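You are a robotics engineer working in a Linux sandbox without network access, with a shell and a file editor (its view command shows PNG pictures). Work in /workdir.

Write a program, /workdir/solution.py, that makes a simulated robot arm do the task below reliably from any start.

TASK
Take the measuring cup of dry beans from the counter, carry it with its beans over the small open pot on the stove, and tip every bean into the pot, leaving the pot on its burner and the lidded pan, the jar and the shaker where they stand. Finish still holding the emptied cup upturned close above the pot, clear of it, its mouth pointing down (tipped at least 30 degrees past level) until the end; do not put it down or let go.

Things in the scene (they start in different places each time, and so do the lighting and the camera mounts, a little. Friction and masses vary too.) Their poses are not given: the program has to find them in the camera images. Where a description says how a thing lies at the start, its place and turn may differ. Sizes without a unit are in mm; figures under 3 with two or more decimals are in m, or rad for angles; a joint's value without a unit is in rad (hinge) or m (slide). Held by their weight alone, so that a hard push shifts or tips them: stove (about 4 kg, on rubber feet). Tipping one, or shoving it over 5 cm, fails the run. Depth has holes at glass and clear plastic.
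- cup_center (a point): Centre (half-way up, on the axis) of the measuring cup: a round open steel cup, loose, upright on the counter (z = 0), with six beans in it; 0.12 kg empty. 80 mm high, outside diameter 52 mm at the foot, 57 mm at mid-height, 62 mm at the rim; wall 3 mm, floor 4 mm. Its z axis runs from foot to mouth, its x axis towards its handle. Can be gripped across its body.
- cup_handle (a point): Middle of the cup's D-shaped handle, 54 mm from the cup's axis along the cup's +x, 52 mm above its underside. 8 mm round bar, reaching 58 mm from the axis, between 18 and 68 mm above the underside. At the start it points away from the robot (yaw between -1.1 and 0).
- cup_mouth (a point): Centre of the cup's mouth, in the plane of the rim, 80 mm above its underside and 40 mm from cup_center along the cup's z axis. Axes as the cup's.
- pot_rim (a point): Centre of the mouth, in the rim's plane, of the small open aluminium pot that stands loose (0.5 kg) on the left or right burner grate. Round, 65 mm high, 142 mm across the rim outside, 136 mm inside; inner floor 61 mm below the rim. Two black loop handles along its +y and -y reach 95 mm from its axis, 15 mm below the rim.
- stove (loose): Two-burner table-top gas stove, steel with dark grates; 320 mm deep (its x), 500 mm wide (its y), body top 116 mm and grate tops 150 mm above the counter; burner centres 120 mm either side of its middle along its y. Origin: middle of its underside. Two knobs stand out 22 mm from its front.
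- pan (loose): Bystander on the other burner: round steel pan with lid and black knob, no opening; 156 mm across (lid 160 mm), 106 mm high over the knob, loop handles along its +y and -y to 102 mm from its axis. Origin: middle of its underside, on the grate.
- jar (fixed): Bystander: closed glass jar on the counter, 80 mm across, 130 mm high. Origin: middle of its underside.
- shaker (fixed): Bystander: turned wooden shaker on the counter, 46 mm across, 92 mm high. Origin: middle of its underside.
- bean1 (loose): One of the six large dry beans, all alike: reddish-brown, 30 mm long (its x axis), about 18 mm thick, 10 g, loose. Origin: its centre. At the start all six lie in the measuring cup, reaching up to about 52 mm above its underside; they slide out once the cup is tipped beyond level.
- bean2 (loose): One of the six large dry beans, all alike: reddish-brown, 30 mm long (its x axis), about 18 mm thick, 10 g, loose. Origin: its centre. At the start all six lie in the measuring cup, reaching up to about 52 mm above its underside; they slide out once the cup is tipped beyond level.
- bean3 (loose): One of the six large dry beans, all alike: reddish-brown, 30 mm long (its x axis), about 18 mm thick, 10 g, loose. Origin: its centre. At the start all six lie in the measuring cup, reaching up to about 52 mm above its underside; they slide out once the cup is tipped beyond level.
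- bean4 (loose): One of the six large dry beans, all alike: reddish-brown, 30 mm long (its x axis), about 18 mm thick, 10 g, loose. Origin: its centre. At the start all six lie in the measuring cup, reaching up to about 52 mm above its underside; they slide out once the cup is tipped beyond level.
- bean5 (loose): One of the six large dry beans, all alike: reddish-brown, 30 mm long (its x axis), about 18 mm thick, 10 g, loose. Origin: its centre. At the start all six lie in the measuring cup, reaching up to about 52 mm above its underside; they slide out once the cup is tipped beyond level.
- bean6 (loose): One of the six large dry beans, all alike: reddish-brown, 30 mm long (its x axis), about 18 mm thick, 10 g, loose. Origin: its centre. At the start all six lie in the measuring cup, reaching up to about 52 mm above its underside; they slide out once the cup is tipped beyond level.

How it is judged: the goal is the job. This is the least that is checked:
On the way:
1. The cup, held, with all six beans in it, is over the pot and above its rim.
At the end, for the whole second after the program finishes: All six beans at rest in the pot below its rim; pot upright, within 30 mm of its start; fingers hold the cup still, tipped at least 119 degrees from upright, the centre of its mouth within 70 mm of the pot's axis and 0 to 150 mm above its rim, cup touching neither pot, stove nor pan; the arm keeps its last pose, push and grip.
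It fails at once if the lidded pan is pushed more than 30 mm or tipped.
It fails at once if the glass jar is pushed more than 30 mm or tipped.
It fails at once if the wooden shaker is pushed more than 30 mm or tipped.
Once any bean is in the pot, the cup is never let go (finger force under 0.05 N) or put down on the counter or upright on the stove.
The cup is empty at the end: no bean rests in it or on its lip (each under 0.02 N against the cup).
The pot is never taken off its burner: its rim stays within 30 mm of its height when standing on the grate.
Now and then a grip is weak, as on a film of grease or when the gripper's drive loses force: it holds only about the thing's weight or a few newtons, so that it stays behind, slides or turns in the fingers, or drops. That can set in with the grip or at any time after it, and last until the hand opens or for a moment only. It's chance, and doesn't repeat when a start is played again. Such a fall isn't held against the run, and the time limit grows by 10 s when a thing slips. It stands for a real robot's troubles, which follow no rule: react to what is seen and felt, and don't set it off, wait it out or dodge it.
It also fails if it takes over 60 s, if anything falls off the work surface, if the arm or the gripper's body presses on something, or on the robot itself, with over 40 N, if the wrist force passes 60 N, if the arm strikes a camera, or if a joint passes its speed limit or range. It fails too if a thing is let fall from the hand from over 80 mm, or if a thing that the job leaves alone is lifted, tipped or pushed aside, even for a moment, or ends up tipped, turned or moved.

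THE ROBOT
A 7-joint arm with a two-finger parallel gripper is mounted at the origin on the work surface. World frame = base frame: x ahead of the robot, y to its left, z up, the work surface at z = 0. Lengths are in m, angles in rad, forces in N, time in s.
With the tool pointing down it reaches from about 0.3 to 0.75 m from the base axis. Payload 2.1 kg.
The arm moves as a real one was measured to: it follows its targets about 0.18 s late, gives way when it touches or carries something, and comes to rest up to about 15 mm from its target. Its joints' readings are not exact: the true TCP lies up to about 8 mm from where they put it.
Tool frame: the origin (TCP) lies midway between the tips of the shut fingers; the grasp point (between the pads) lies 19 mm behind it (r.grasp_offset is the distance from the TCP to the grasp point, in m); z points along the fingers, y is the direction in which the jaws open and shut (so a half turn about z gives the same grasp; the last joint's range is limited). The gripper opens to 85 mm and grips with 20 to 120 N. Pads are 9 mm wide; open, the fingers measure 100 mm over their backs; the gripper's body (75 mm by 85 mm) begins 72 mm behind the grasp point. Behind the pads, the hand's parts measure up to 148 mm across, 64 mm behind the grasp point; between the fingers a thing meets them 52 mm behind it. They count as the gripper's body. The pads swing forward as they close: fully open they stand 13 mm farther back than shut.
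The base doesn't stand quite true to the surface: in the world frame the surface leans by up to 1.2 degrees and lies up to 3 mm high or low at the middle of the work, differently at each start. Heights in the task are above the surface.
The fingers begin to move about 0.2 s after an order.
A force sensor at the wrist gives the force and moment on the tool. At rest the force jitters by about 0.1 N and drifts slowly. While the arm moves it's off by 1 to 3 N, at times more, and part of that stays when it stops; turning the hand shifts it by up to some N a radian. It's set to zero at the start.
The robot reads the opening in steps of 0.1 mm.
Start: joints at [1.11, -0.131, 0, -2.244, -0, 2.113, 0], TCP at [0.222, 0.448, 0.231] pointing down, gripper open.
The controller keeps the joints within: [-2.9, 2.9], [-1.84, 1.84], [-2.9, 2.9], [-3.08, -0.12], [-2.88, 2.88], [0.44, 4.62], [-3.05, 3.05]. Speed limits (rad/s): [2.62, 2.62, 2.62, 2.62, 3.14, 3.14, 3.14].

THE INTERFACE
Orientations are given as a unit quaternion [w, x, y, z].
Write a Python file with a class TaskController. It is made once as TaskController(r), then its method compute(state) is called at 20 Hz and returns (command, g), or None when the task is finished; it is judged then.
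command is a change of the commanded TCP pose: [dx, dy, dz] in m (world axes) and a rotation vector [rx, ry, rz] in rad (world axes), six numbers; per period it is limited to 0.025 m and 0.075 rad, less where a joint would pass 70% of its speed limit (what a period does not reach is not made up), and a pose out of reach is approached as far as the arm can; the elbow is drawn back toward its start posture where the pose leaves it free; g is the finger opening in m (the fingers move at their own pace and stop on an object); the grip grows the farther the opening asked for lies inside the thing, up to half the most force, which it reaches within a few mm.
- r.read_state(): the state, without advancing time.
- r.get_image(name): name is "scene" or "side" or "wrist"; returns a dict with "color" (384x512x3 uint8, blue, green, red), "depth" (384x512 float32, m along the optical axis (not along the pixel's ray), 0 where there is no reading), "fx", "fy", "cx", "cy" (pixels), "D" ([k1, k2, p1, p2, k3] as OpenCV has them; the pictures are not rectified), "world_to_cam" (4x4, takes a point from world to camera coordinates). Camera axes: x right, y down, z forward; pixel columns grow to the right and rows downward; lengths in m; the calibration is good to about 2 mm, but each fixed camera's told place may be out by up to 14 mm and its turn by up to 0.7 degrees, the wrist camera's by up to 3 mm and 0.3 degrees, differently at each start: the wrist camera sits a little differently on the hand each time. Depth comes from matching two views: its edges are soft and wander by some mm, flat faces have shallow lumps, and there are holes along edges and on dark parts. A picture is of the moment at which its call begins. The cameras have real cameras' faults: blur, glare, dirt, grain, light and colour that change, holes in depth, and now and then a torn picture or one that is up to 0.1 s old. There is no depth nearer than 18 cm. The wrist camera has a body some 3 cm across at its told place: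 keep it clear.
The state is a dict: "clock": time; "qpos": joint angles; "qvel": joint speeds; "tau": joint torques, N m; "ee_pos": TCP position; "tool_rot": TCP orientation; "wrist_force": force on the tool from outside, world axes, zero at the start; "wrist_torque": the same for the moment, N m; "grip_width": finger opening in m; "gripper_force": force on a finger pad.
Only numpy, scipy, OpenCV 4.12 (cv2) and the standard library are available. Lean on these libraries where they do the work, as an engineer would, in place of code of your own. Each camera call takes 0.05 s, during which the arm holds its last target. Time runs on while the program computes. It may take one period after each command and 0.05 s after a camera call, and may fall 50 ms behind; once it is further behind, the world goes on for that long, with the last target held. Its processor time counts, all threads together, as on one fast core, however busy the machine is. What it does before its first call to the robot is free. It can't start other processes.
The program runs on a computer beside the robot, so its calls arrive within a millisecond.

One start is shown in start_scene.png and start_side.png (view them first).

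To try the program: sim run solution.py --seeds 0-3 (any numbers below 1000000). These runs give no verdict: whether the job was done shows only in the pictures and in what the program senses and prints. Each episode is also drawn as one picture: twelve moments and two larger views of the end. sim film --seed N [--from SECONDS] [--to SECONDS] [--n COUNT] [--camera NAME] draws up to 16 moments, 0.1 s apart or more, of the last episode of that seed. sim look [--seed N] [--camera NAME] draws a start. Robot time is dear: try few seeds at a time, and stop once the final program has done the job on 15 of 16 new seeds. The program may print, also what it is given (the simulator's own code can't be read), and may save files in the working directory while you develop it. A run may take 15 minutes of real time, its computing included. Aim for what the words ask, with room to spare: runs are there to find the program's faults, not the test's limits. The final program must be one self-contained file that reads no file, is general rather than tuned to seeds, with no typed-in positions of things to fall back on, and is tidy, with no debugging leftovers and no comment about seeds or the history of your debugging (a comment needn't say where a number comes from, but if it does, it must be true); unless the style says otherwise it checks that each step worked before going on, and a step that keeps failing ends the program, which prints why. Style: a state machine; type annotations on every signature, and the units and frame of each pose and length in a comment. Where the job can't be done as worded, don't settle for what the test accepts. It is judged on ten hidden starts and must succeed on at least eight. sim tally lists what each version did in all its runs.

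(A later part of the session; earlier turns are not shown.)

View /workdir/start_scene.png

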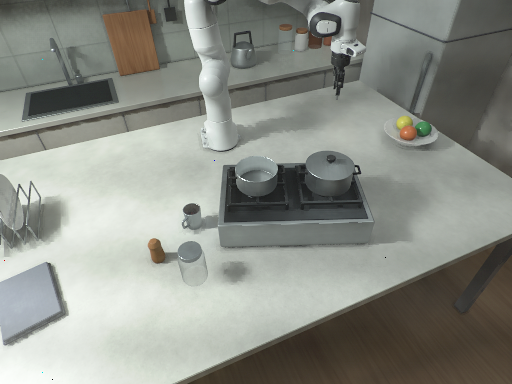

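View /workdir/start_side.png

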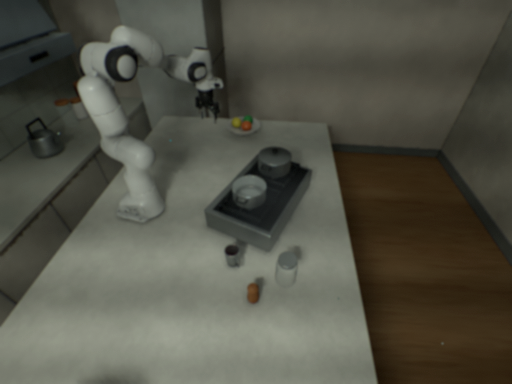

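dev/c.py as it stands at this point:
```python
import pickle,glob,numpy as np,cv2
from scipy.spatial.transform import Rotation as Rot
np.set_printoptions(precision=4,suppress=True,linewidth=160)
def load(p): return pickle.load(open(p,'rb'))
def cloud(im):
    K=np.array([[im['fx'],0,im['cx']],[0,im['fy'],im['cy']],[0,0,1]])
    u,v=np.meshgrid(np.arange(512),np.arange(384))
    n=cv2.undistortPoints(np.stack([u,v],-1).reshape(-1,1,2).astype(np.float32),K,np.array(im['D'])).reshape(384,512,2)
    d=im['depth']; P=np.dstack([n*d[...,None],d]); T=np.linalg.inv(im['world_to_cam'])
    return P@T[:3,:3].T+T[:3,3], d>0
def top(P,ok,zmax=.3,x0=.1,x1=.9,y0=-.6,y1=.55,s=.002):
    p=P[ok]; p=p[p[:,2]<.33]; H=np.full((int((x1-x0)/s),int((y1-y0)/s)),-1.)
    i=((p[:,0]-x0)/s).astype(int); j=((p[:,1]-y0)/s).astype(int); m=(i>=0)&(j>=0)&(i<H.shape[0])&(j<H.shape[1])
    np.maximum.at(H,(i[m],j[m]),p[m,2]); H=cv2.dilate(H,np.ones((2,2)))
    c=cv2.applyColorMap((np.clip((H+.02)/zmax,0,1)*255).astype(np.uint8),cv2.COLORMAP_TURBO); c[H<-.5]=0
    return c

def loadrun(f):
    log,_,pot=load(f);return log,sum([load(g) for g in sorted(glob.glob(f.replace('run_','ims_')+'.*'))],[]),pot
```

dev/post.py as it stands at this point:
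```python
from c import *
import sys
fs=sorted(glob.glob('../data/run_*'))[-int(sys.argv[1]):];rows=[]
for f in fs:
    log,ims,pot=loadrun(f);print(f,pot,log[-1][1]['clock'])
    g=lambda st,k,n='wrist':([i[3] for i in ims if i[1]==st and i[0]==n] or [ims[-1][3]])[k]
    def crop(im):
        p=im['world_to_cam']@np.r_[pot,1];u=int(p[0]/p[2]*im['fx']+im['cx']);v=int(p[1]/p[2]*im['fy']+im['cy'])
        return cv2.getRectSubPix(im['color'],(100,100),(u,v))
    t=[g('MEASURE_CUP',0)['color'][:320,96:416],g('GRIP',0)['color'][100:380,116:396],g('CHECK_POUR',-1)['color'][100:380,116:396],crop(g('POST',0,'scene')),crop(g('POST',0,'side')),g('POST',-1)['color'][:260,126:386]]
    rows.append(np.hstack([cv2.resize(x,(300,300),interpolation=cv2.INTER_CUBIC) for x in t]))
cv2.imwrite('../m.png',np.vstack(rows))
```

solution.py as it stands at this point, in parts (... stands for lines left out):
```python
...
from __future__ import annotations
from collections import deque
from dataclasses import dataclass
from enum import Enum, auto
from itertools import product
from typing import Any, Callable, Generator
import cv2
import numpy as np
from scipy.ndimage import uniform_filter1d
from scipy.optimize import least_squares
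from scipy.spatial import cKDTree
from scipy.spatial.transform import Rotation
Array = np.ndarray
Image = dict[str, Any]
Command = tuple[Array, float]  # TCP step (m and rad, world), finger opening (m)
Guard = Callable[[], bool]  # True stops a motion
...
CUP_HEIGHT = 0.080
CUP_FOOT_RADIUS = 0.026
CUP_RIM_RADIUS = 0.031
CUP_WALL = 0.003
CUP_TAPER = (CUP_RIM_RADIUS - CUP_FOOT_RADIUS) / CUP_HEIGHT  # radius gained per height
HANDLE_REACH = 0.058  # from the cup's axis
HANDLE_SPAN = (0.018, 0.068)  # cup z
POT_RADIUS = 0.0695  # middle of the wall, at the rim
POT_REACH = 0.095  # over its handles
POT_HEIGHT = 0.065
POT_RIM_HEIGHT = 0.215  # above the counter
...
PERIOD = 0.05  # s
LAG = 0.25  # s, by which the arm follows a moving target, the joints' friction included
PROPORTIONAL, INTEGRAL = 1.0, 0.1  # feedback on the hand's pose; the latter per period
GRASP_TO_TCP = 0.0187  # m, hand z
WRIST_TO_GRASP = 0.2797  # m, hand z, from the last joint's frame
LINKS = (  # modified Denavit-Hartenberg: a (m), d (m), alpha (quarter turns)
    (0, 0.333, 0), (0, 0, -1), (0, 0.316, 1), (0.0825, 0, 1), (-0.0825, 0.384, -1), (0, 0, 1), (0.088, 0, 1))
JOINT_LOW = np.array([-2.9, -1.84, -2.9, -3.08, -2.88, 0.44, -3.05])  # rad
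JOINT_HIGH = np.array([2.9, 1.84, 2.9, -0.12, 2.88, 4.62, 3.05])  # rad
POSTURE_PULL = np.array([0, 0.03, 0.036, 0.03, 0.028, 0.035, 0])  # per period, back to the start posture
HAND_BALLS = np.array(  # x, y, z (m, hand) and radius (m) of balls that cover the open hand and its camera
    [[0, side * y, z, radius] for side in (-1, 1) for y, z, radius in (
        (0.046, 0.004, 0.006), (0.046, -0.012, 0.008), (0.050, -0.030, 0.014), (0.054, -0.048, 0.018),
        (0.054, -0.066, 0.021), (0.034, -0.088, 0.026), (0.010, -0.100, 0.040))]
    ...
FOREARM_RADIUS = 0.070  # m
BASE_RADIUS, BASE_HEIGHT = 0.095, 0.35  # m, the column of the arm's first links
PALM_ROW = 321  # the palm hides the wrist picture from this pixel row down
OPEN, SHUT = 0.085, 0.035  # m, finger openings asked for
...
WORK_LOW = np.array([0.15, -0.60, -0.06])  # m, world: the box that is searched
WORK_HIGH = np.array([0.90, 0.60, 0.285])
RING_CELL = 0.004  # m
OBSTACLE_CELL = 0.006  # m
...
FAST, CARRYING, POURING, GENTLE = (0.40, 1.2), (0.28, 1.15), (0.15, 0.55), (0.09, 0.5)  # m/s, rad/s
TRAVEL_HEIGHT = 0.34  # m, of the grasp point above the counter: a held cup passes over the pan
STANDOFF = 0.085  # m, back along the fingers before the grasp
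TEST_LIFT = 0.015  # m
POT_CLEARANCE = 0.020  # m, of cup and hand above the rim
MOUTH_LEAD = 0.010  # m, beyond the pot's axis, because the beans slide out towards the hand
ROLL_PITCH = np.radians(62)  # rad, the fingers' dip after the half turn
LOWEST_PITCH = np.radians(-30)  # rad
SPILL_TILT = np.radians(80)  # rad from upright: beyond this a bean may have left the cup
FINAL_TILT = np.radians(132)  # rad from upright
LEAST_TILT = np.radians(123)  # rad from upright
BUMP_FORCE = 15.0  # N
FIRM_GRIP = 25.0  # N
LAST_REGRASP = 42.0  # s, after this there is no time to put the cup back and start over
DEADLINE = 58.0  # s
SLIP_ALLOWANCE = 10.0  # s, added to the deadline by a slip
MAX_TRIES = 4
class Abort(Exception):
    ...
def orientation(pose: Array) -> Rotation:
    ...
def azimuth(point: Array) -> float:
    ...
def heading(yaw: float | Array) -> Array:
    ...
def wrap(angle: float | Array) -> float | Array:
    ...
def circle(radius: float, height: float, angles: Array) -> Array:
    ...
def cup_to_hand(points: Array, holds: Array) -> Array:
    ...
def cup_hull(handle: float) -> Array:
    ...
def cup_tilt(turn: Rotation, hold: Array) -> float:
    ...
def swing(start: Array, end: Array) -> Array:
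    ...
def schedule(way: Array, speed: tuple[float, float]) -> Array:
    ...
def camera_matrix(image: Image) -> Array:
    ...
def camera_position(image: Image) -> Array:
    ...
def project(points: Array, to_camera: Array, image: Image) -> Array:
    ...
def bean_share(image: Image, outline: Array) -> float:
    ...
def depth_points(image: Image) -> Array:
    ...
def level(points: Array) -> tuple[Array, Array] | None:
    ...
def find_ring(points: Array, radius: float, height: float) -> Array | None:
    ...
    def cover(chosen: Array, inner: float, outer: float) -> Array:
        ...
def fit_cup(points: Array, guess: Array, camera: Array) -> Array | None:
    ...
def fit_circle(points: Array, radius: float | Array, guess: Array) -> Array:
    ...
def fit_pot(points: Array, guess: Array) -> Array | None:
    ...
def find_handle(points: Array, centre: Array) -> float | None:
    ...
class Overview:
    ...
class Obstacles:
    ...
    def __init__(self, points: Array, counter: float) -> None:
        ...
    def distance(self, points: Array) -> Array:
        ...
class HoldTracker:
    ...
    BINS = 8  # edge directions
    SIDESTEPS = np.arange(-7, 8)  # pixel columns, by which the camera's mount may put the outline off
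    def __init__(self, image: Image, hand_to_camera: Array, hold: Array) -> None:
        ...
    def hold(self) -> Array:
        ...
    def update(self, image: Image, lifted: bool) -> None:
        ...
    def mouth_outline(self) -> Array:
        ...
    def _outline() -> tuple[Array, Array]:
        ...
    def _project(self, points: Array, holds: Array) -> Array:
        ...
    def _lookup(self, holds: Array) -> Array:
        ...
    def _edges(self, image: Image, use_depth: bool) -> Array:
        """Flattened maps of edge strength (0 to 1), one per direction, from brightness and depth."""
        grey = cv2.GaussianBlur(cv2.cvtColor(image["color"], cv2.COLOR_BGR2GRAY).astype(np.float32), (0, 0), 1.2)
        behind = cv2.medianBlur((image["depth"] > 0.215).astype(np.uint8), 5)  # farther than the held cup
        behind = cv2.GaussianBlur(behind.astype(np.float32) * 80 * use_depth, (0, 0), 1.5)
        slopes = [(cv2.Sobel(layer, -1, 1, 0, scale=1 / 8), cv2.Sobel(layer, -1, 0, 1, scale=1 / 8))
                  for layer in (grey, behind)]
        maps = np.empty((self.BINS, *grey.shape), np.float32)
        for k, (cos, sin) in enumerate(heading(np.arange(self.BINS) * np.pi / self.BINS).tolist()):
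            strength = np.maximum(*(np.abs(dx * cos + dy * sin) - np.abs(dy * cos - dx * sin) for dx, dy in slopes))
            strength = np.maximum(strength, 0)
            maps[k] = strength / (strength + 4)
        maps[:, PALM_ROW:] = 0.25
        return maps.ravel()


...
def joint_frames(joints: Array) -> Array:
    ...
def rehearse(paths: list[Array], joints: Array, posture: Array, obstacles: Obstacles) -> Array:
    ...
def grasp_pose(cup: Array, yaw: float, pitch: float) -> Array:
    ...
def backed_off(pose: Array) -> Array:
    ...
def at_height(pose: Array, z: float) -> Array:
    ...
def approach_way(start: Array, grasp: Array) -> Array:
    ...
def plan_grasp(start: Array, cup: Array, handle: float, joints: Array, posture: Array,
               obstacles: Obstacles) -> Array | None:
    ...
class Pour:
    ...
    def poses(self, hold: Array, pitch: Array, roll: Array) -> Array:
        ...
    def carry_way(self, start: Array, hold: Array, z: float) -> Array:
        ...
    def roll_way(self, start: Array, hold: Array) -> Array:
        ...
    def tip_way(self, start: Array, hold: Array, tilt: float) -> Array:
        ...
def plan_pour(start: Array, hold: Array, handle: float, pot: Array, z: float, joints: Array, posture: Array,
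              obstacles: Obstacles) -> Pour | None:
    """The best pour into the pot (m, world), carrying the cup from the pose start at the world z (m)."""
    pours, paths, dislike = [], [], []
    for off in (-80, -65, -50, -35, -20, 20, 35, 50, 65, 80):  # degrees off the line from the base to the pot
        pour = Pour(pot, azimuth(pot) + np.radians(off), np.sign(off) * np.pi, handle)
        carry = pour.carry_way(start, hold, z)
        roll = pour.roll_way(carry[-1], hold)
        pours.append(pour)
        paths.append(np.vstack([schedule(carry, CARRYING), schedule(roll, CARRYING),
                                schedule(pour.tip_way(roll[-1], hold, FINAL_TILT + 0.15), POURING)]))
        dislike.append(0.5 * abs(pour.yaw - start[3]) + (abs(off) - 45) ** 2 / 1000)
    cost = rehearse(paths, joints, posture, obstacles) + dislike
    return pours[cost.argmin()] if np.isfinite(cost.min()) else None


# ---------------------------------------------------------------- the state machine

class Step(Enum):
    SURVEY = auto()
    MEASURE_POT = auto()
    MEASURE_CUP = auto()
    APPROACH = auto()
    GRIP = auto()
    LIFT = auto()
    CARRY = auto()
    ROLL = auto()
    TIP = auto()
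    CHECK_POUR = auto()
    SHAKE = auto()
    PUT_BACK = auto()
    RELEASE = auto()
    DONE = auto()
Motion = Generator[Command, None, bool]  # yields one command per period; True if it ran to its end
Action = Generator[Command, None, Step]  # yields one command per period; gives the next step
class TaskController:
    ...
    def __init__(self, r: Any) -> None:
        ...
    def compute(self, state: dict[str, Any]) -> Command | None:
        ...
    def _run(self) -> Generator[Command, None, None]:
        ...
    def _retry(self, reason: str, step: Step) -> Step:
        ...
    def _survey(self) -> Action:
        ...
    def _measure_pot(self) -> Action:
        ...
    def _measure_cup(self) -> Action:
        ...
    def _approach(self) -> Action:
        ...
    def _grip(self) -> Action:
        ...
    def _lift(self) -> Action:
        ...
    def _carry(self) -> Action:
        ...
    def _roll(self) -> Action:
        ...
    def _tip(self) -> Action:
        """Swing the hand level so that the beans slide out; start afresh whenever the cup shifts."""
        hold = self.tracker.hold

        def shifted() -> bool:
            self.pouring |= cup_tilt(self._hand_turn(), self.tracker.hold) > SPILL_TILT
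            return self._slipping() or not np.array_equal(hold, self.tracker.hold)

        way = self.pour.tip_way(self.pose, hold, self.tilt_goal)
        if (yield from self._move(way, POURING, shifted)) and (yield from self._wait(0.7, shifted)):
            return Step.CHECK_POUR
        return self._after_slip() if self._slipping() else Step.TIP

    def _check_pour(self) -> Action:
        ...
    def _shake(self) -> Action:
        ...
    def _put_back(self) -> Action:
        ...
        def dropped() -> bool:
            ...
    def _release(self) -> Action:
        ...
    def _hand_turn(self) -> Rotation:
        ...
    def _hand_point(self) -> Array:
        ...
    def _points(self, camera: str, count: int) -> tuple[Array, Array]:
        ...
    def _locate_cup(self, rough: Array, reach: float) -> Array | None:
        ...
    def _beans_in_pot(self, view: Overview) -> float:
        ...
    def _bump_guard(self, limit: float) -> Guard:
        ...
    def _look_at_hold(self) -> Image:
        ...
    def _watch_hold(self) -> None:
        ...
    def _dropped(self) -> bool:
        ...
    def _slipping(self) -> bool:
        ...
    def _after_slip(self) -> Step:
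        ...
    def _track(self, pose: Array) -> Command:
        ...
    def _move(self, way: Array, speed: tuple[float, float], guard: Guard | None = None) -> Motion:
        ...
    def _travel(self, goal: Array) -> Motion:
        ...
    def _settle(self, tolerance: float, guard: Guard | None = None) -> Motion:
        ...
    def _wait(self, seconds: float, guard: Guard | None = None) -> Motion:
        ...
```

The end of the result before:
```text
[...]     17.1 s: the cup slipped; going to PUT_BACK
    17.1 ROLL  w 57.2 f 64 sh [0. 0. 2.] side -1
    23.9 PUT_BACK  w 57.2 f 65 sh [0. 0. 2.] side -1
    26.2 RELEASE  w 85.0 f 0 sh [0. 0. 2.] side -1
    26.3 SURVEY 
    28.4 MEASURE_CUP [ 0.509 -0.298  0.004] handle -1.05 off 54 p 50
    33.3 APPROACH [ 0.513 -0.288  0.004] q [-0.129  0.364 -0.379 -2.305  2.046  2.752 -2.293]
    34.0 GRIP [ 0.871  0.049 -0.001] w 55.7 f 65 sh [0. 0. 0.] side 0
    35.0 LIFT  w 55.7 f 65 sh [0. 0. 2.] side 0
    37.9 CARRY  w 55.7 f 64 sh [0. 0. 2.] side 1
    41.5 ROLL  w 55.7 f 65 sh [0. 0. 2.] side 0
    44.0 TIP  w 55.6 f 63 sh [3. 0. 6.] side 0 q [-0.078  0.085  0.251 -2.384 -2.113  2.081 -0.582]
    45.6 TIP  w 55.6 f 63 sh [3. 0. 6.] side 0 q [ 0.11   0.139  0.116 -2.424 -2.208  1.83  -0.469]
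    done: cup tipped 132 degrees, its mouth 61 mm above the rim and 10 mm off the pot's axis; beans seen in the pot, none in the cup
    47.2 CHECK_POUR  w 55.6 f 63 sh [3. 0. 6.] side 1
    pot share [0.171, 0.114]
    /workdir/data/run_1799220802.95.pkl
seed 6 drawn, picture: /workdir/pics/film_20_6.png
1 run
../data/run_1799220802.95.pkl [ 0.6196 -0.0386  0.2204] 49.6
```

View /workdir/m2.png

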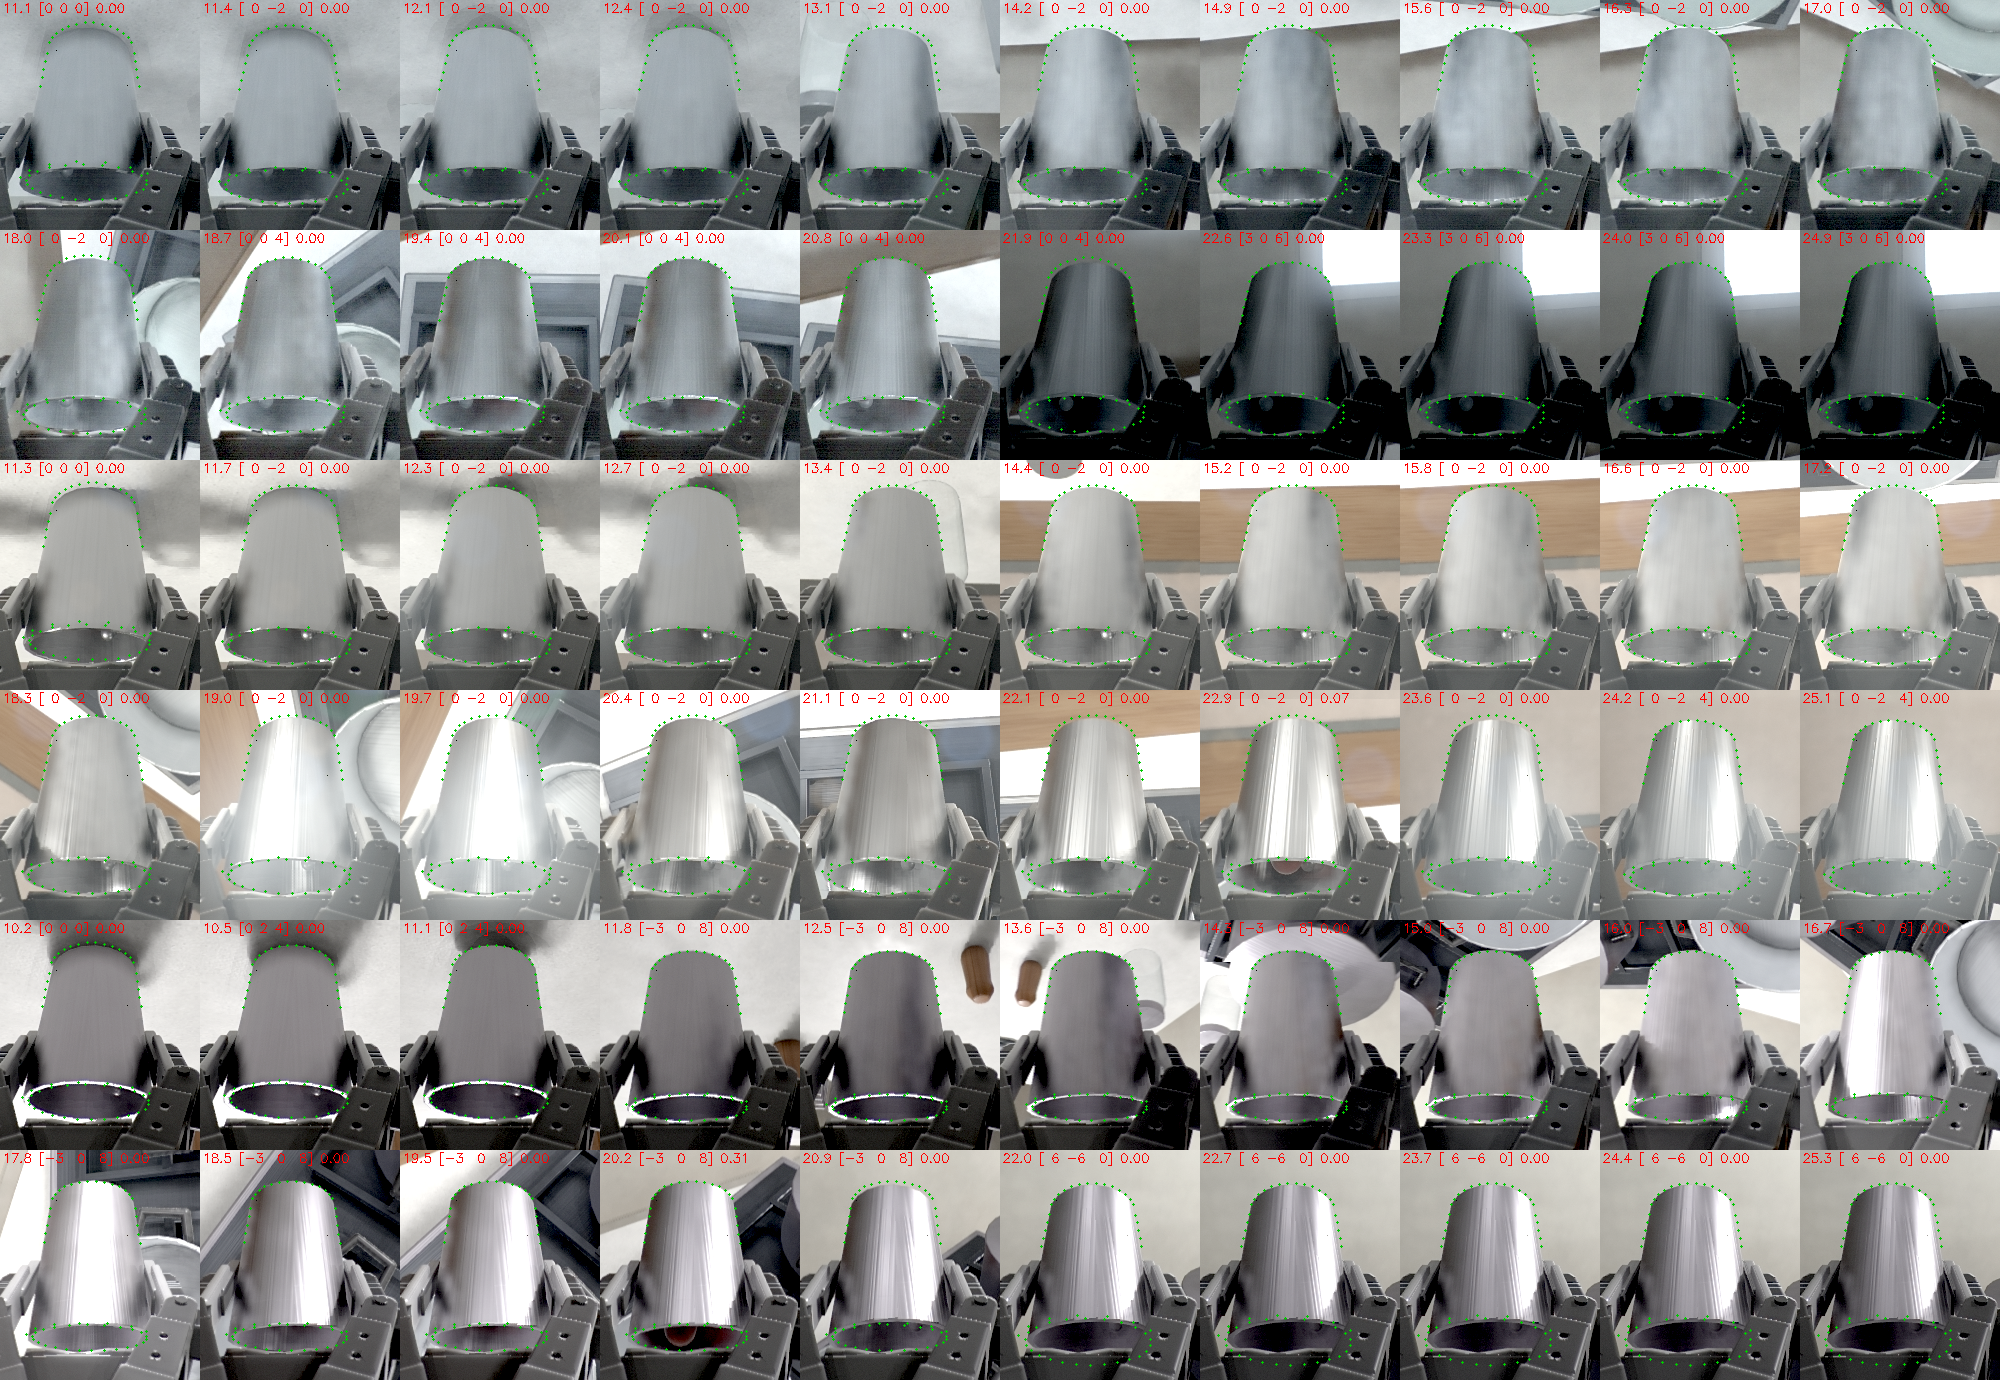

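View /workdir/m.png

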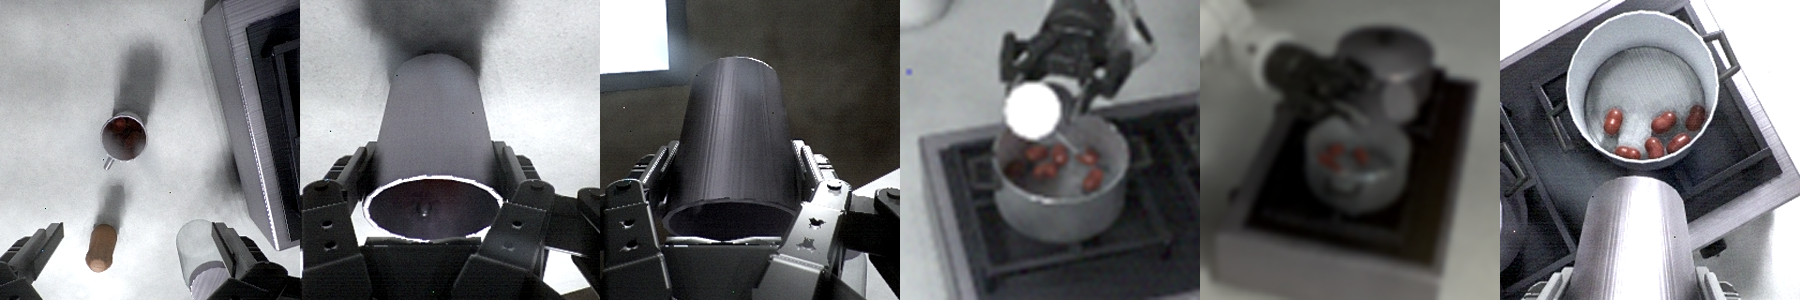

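```bash
cd /workdir; sed -i 's/maps\[:, PALM_ROW:\] = 0.25/maps[:, PALM_ROW:] = 0.15/' solution.py; cat solution.py dev/tail.py > dev/d.py; sim run dev/d.py --seeds 7-12 | grep -v "SURVEY $"; cd dev; python3 post.py 6
cat > still.py <<'E'
from c import *
import sys
for f in sorted(glob.glob('../data/run_*'))[-int(sys.argv[1]):]:
    log,ims,pot=loadrun(f);I=[(i[2]['clock'],i[3]) for i in ims if i[0]=='scene' and i[1] in('CHECK_POUR','POST')]
    if not I: continue
    im=I[0][1];p=im['world_to_cam']@np.r_[pot,1];u=int(p[0]/p[2]*im['fx']+im['cx']);v=int(p[1]/p[2]*im['fy']+im['cy'])
    R=[cv2.GaussianBlur(cv2.getRectSubPix(i['color'],(40,32),(u,v)).astype(float),(0,0),1) for _,i in I];R=[r[...,2]-r[...,1] for r in R]
    print([(round(t,1),int(abs(r-R[-1]).max())) for (t,_),r in zip(I,R)],int(R[-1].max()))
E
python3 still.py 7
```

View /workdir/m.png

```text
seed 7: ran (28.71 s, 0.16 s of it while the program computed)
  peaks (forces smoothed over 0.04 s; joint_speed as a share of its limit): {'wrist_N': 5.42, 'joint_speed': 0.69}
  printed:
    2.7 MEASURE_POT [0.663 0.27  0.224] [array([0.652, 0.29 ]), array([0.648, 0.282])]
    5.3 MEASURE_CUP [ 0.433 -0.35  -0.005] handle -0.37 off 18 p 50
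    10.1 APPROACH [ 0.439 -0.342 -0.004] q [ 1.197 -0.773 -2.01  -2.569  0.371  3.388 -1.425]
    10.8 GRIP [ 0.868  0.052 -0.001] w 55.9 f 64 sh [0. 0. 0.] side 0
    11.8 LIFT  w 55.9 f 64 sh [ 0. -2.  0.] side -2
    16.4 CARRY  w 55.9 f 64 sh [ 0. -2.  2.] side -2
    20.2 ROLL  w 55.9 f 64 sh [ 0. -2.  2.] side -2
    22.6 TIP  w 55.8 f 63 sh [ 3.  2. 10.] side -2 q [ 0.664  0.27  -0.114 -2.058 -2.052  2.247 -0.692]
    24.3 TIP  w 55.8 f 63 sh [ 3.  2. 10.] side -2 q [ 0.789  0.342 -0.177 -2.123 -2.198  1.965 -0.497]
    done: cup tipped 133 degrees, its mouth 58 mm above the rim and 8 mm off the pot's axis; beans seen in the pot, none in the cup
    25.0 CHECK_POUR  w 55.8 f 63 sh [ 3.  2. 10.] side -2
    pot share [0.111, 0.028]
    /workdir/data/run_1799220909.24.pkl
seed 8: ran (28.62 s, 0.17 s of it while the program computed)
  peaks (forces smoothed over 0.04 s; joint_speed as a share of its limit): {'wrist_N': 6.23, 'joint_speed': 0.68}
  printed:
    2.5 MEASURE_POT [0.526 0.096 0.216] [array([0.536, 0.102]), array([0.524, 0.094])]
    4.8 MEASURE_CUP [ 0.483 -0.343  0.001] handle -0.79 off -6 p 50
    9.6 APPROACH [ 0.488 -0.336  0.001] q [-0.947  0.378  0.308 -2.267 -2.222  2.847  2.351]
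    10.3 GRIP [ 0.869  0.052 -0.003] w 57.0 f 65 sh [0. 0. 0.] side 0
    11.3 LIFT  w 57.0 f 65 sh [ 0. -2. -4.] side -3
    14.8 CARRY  w 57.0 f 65 sh [0. 0. 2.] side -4
    18.5 ROLL  w 57.0 f 65 sh [0. 0. 2.] side -4
    20.7 TIP  w 56.6 f 63 sh [3. 0. 4.] side -4 q [ 0.166 -0.104  0.361 -2.503 -1.633  2.02  -0.763]
    22.5 TIP  w 56.5 f 63 sh [3. 0. 6.] side -4 q [ 0.399  0.089  0.246 -2.526 -1.832  1.592 -0.522]
    23.8 TIP  w 56.5 f 63 sh [3. 0. 6.] side -4 q [ 0.514  0.089  0.132 -2.523 -1.829  1.603 -0.519]
    done: cup tipped 132 degrees, its mouth 62 mm above the rim and 10 mm off the pot's axis; beans seen in the pot, none in the cup
    24.9 CHECK_POUR  w 56.5 f 63 sh [3. 0. 6.] side -4
    pot share [0.094, 0.103]
    /workdir/data/run_1799220907.44.pkl
seed 9: ran (27.36 s, 0.31 s of it while the program computed)
  peaks (forces smoothed over 0.04 s; joint_speed as a share of its limit): {'wrist_N': 4.91, 'joint_speed': 0.68}
  printed:
    2.5 MEASURE_POT [0.579 0.107 0.216] [array([0.568, 0.122]), array([0.564, 0.126])]
    4.4 MEASURE_CUP [ 0.543 -0.19   0.002] handle -0.84 off 54 p 50
    9.9 APPROACH [ 0.548 -0.18   0.003] q [ 1.677 -0.749 -2.056 -2.551  0.403  3.548 -1.228]
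    10.6 GRIP [ 0.868  0.052 -0.001] w 55.7 f 64 sh [0. 0. 0.] side 0
    11.6 LIFT  w 55.7 f 64 sh [0. 0. 4.] side 0
    14.5 CARRY  w 55.7 f 64 sh [0. 0. 4.] side 0
    18.2 ROLL  w 55.7 f 64 sh [ 0. -2.  2.] side 0
    20.7 TIP  w 55.5 f 63 sh [ 3. -2.  4.] side 0 q [ 0.184 -0.     0.24  -2.475 -2.078  2.119 -0.579]
    22.3 TIP  w 55.5 f 63 sh [ 3. -2.  4.] side 0 q [ 0.341  0.081  0.153 -2.52  -2.19   1.802 -0.444]
    done: cup tipped 132 degrees, its mouth 62 mm above the rim and 10 mm off the pot's axis; beans seen in the pot, none in the cup
    23.5 CHECK_POUR  w 55.5 f 63 sh [ 3. -2.  4.] side 0
    pot share [0.1, 0.093]
    /workdir/data/run_1799220906.57.pkl
seed 10: ran (61.33 s, 0.83 s of it while the program computed)
  peaks (forces smoothed over 0.04 s; joint_speed as a share of its limit): {'wrist_N': 7.32, 'joint_speed': 0.7}
  printed:
    2.6 MEASURE_POT [0.613 0.322 0.219] [array([0.608, 0.346]), array([0.6 , 0.35])]
    5.0 MEASURE_CUP [ 0.566 -0.202 -0.002] handle -0.58 off 42 p 50
    10.0 APPROACH [ 0.571 -0.19  -0.001] q [ 0.052  0.404 -0.398 -2.268  1.944  2.686 -2.257]
    10.7 GRIP [ 0.872  0.049 -0.001] w 56.6 f 67 sh [0. 0. 0.] side 0
    11.1 s: the cup slipped; going to PUT_BACK
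    11.1 LIFT  w 56.6 f 66 sh [-15.001  -4.      0.   ] side -1
    11.9 PUT_BACK  w 56.6 f 67 sh [-15.001  -4.      0.   ] side -1
    14.3 RELEASE  w 85.0 f 0 sh [-15.001  -4.      0.   ] side -1
    16.3 MEASURE_CUP [ 0.566 -0.204 -0.002] handle -0.52 off 30 p 50
    21.2 APPROACH [ 0.572 -0.193 -0.   ] q [-0.017  0.4   -0.279 -2.238  2.141  2.832 -2.309]
    21.9 GRIP [ 0.872  0.051 -0.002] w 57.2 f 65 sh [0. 0. 0.] side 0
    22.2 s: the cup slipped; going to PUT_BACK
    22.2 LIFT  w 57.2 f 65 sh [-15.001  -6.      0.   ] side 1
    23.1 PUT_BACK  w 57.2 f 65 sh [-15.001  -6.      0.   ] side 1
    25.4 RELEASE  w 85.0 f 0 sh [-15.001  -6.      0.   ] side 1
    27.4 MEASURE_CUP [ 0.568 -0.208 -0.002] handle -0.58 off 30 p 50
    32.3 APPROACH [ 0.574 -0.197 -0.   ] q [ 0.062  0.416 -0.352 -2.227  2.195  2.842 -2.29 ]
    33.0 GRIP [ 0.871  0.052 -0.002] w 57.2 f 65 sh [0. 0. 0.] side 0
    33.3 s: the cup slipped; going to PUT_BACK
    33.3 LIFT  w 55.4 f 65 sh [0. 0. 0.] side 0
    34.1 PUT_BACK  w 55.4 f 66 sh [0. 0. 0.] side 0
    36.4 RELEASE  w 85.0 f 0 sh [0. 0. 0.] side 0
    38.4 MEASURE_CUP [ 0.569 -0.211 -0.002] handle -0.47 off 30 p 50
    43.3 APPROACH [ 0.575 -0.2   -0.001] q [-0.132  0.4   -0.189 -2.227  2.047  2.821 -2.303]
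    44.0 GRIP [ 0.872  0.051 -0.002] w 56.5 f 66 sh [0. 0. 0.] side 0
    45.0 LIFT  w 56.5 f 66 sh [ 0. -2.  2.] side -5
    49.0 CARRY  w 56.5 f 66 sh [ 0. -2.  2.] side -5
    52.7 ROLL  w 56.5 f 66 sh [ 0. -2.  2.] side -5
    55.1 TIP  w 56.3 f 63 sh [ 3. -2.  4.] side -5 q [ 0.683  0.229 -0.017 -2.14  -2.077  2.2   -0.663]
    56.7 TIP  w 56.3 f 63 sh [ 3. -2.  4.] side -5 q [ 0.829  0.306 -0.111 -2.18  -2.216  1.927 -0.49 ]
    done: cup tipped 132 degrees, its mouth 64 mm above the rim and 9 mm off the pot's axis; beans seen in the pot, none in the cup
    57.5 CHECK_POUR  w 56.3 f 63 sh [ 3. -2.  4.] side -5
    pot share [0.062, 0.013]
    /workdir/data/run_1799220970.94.pkl
seed 11: ran (34.38 s, 0.13 s of it while the program computed)
  peaks (forces smoothed over 0.04 s; joint_speed as a share of its limit): {'wrist_N': 7.82, 'joint_speed': 0.68}
  printed:
    2.9 MEASURE_POT [ 0.5   -0.067  0.213] [array([ 0.484, -0.07 ]), array([ 0.5  , -0.058])]
    4.8 MEASURE_CUP [ 0.397 -0.385 -0.002] handle -0.84 off 42 p 50
    9.0 APPROACH [ 0.405 -0.377 -0.   ] q [ 1.08  -0.768 -1.975 -2.565  0.456  3.346 -1.527]
    9.7 GRIP [ 0.867  0.052 -0.001] w 56.9 f 65 sh [0. 0. 0.] side 0
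    10.6 LIFT  w 56.9 f 65 sh [0. 0. 6.] side -1
    13.7 CARRY  w 56.9 f 65 sh [0. 0. 6.] side -1
    17.5 ROLL  w 56.9 f 65 sh [0. 0. 6.] side -1
    19.7 TIP  w 56.6 f 63 sh [ 9.001 -4.     2.   ] side -1 q [-0.115 -0.163 -0.407 -2.595  1.622  1.99   0.714]
    21.5 TIP  w 54.2 f 68 sh [27.002  8.     0.   ] side -1 q [-0.347  0.061 -0.289 -2.604  1.84   1.475  0.476]
    23.5 TIP  w 54.2 f 68 sh [27.002  8.     0.   ] side -1 q [-0.627  0.157 -0.016 -2.587  1.954  1.173  0.428]
    26.7 s: the cup is not upturned close above the pot; going to TIP
    26.7 CHECK_POUR  w 54.2 f 68 sh [27.002  8.     0.   ] side -1
    28.3 TIP  w 54.2 f 68 sh [27.002  8.     0.   ] side -1 q [-0.861  0.158  0.217 -2.584  1.925  1.212  0.417]
    28.7 s: the cup is not upturned close above the pot; going to TIP
    28.7 CHECK_POUR  w 54.2 f 68 sh [27.002  8.     0.   ] side -1
    30.3 TIP  w 54.2 f 68 sh [27.002  8.     0.   ] side -1 q [-0.908  0.162  0.263 -2.583  1.92   1.218  0.415]
    30.8 s: the cup is not upturned close above the pot; going to TIP
    30.8 CHECK_POUR  w 54.2 f 68 sh [27.002  8.     0.   ] side -1
    32.4 TIP  w 54.2 f 68 sh [27.002  8.     0.   ] side -1 q [-0.937  0.163  0.293 -2.582  1.917  1.223  0.414]
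    ABORT the cup is not upturned close above the pot, 4 times
    /workdir/data/run_1799221011.03.pkl
seed 12: ran (69.21 s, 0.46 s of it while the program computed)
  peaks (forces smoothed over 0.04 s; joint_speed as a share of its limit): {'wrist_N': 7.33, 'joint_speed': 0.69}
  printed:
    2.5 MEASURE_POT [0.507 0.409 0.216] [array([0.504, 0.422]), array([0.488, 0.414])]
    5.4 MEASURE_CUP [ 0.544 -0.328  0.006] handle -0.31 off 6 p 50
    10.2 APPROACH [ 0.551 -0.319  0.005] q [-0.153  0.462 -0.341 -2.149  2.047  2.833 -2.167]
    10.9 GRIP [ 0.872  0.05  -0.002] w 56.2 f 66 sh [0. 0. 0.] side 0
    11.9 LIFT  w 56.2 f 66 sh [0. 0. 0.] side 2
    12.9 s: the cup slipped; going to PUT_BACK
    12.9 CARRY  w 56.2 f 66 sh [-12.001  -6.      0.   ] side 2
    15.3 PUT_BACK  w 56.2 f 66 sh [-12.001  -6.      0.   ] side 2
    17.6 RELEASE  w 85.0 f 0 sh [-12.001  -6.      0.   ] side 2
    19.4 MEASURE_CUP [ 0.545 -0.329  0.006] handle -0.26 off 6 p 50
    24.3 APPROACH [ 0.551 -0.32   0.005] q [-0.376  0.441 -0.127 -2.141  1.98   2.866 -2.221]
    25.0 GRIP [ 0.871  0.052 -0.002] w 56.1 f 66 sh [0. 0. 0.] side 0
    25.9 LIFT  w 56.1 f 66 sh [0. 0. 0.] side -1
    26.1 s: the cup slipped; going to PUT_BACK
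    26.1 CARRY  w 54.5 f 67 sh [0. 0. 0.] side -1
    26.8 PUT_BACK  w 54.5 f 68 sh [0. 0. 0.] side -1
    29.1 RELEASE  w 85.0 f 0 sh [0. 0. 0.] side -1
    30.9 MEASURE_CUP [ 0.542 -0.326  0.006] handle -0.42 off 6 p 50
    37.0 APPROACH [ 0.55  -0.317  0.005] q [-0.037  0.484 -0.431 -2.137  2.195  2.876 -2.171]
    37.7 GRIP [ 0.869  0.051 -0.002] w 56.6 f 67 sh [0. 0. 0.] side 0
    38.6 LIFT  w 56.6 f 67 sh [0. 0. 0.] side -4
    39.0 s: the cup slipped; going to PUT_BACK
    39.0 CARRY  w 56.6 f 67 sh [-12.001  -6.     -2.   ] side -4
    40.1 PUT_BACK  w 56.6 f 68 sh [-12.001  -6.     -2.   ] side -4
    42.4 RELEASE  w 85.0 f 0 sh [-12.001  -6.     -2.   ] side -4
    44.2 MEASURE_CUP [ 0.539 -0.322  0.005] handle -0.42 off 18 p 50
    49.0 APPROACH [ 0.545 -0.313  0.004] q [-0.407  0.422 -0.105 -2.173  1.935  2.835 -2.237]
    49.7 GRIP [ 0.874  0.051 -0.001] w 55.7 f 65 sh [0. 0. 0.] side 0
    50.7 LIFT  w 55.7 f 65 sh [ 3. -2.  0.] side -2
    55.6 CARRY  w 54.6 f 65 sh [-12.001  -6.      0.   ] side -2
    59.4 ROLL  w 54.6 f 65 sh [-3. -2.  6.] side -2
    60.5 TIP  w 54.6 f 65 sh [-12.001  -6.      0.   ] side -2 q [ 0.67   0.142  0.131 -1.971 -0.909  2.326 -1.582]
    61.9 TIP  w 54.5 f 63 sh [ 0. -6.  2.] side -1 q [ 0.867  0.18   0.058 -2.125 -1.635  2.104 -0.897]
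    63.8 TIP  w 54.5 f 63 sh [ 0. -6.  2.] side -1 q [ 1.105  0.321 -0.102 -2.158 -1.88   1.782 -0.617]
    done: cup tipped 132 degrees, its mouth 56 mm above the rim and 8 mm off the pot's axis; beans seen in the pot, none in the cup
    65.4 CHECK_POUR  w 54.5 f 63 sh [ 0. -6.  2.] side -1
    pot share [0.018, 0.0]
    /workdir/data/run_1799221077.84.pkl
seed 7 drawn, picture: /workdir/pics/film_26_7.png
seed 8 drawn, picture: /workdir/pics/film_26_8.png
seed 9 drawn, picture: /workdir/pics/film_26_9.png
seed 10 drawn, picture: /workdir/pics/film_26_10.png
seed 11 drawn, picture: /workdir/pics/film_26_11.png
seed 12 drawn, picture: /workdir/pics/film_26_12.png
6 run
../data/run_1799220906.57.pkl [0.5787 0.1066 0.2158] 25.8917
../data/run_1799220907.44.pkl [0.526  0.0962 0.2162] 27.225
../data/run_1799220909.24.pkl [0.6627 0.2697 0.2244] 27.3083
../data/run_1799220970.94.pkl [0.6128 0.3219 0.219 ] 59.825
../data/run_1799221011.03.pkl [ 0.5001 -0.0668  0.2135] 32.8333
../data/run_1799221077.84.pkl [0.507  0.4089 0.2157] 67.7167
[(45.6, 6), (46.0, 5), (46.2, 5), (46.5, 6), (46.8, 7), (47.0, 5), (47.2, 5), (47.2, 5), (47.2, 0)] 43
[(22.5, 6), (22.8, 4), (23.1, 5), (23.3, 3), (23.5, 4), (23.5, 3), (23.5, 0)] 43
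[(23.9, 1), (24.2, 5), (24.5, 3), (24.7, 0), (24.9, 2), (24.9, 1), (24.9, 0)] 44
[(24.3, 3), (24.6, 4), (24.8, 2), (25.0, 1), (25.0, 1), (25.0, 0)] 26
[(56.7, 2), (57.0, 2), (57.3, 2), (57.5, 2), (57.5, 2), (57.5, 0)] 24
[(23.7, 1), (24.0, 0), (24.3, 0), (24.6, 0), (24.9, 1), (25.2, 0), (25.5, 2), (25.7, 0), (26.0, 0), (26.3, 0), (26.6, 0), (26.7, 0), (28.4, 0), (28.7, 0), (28.7, 0), (30.3, 0), (30.6, 0), (30.8, 2), (32.4, 1), (32.7, 1), (32.9, 0)] 26
[(63.8, 2), (64.1, 2), (64.4, 2), (64.7, 4), (65.0, 4), (65.2, 4), (65.4, 0), (65.4, 1), (65.4, 0)] 17
```

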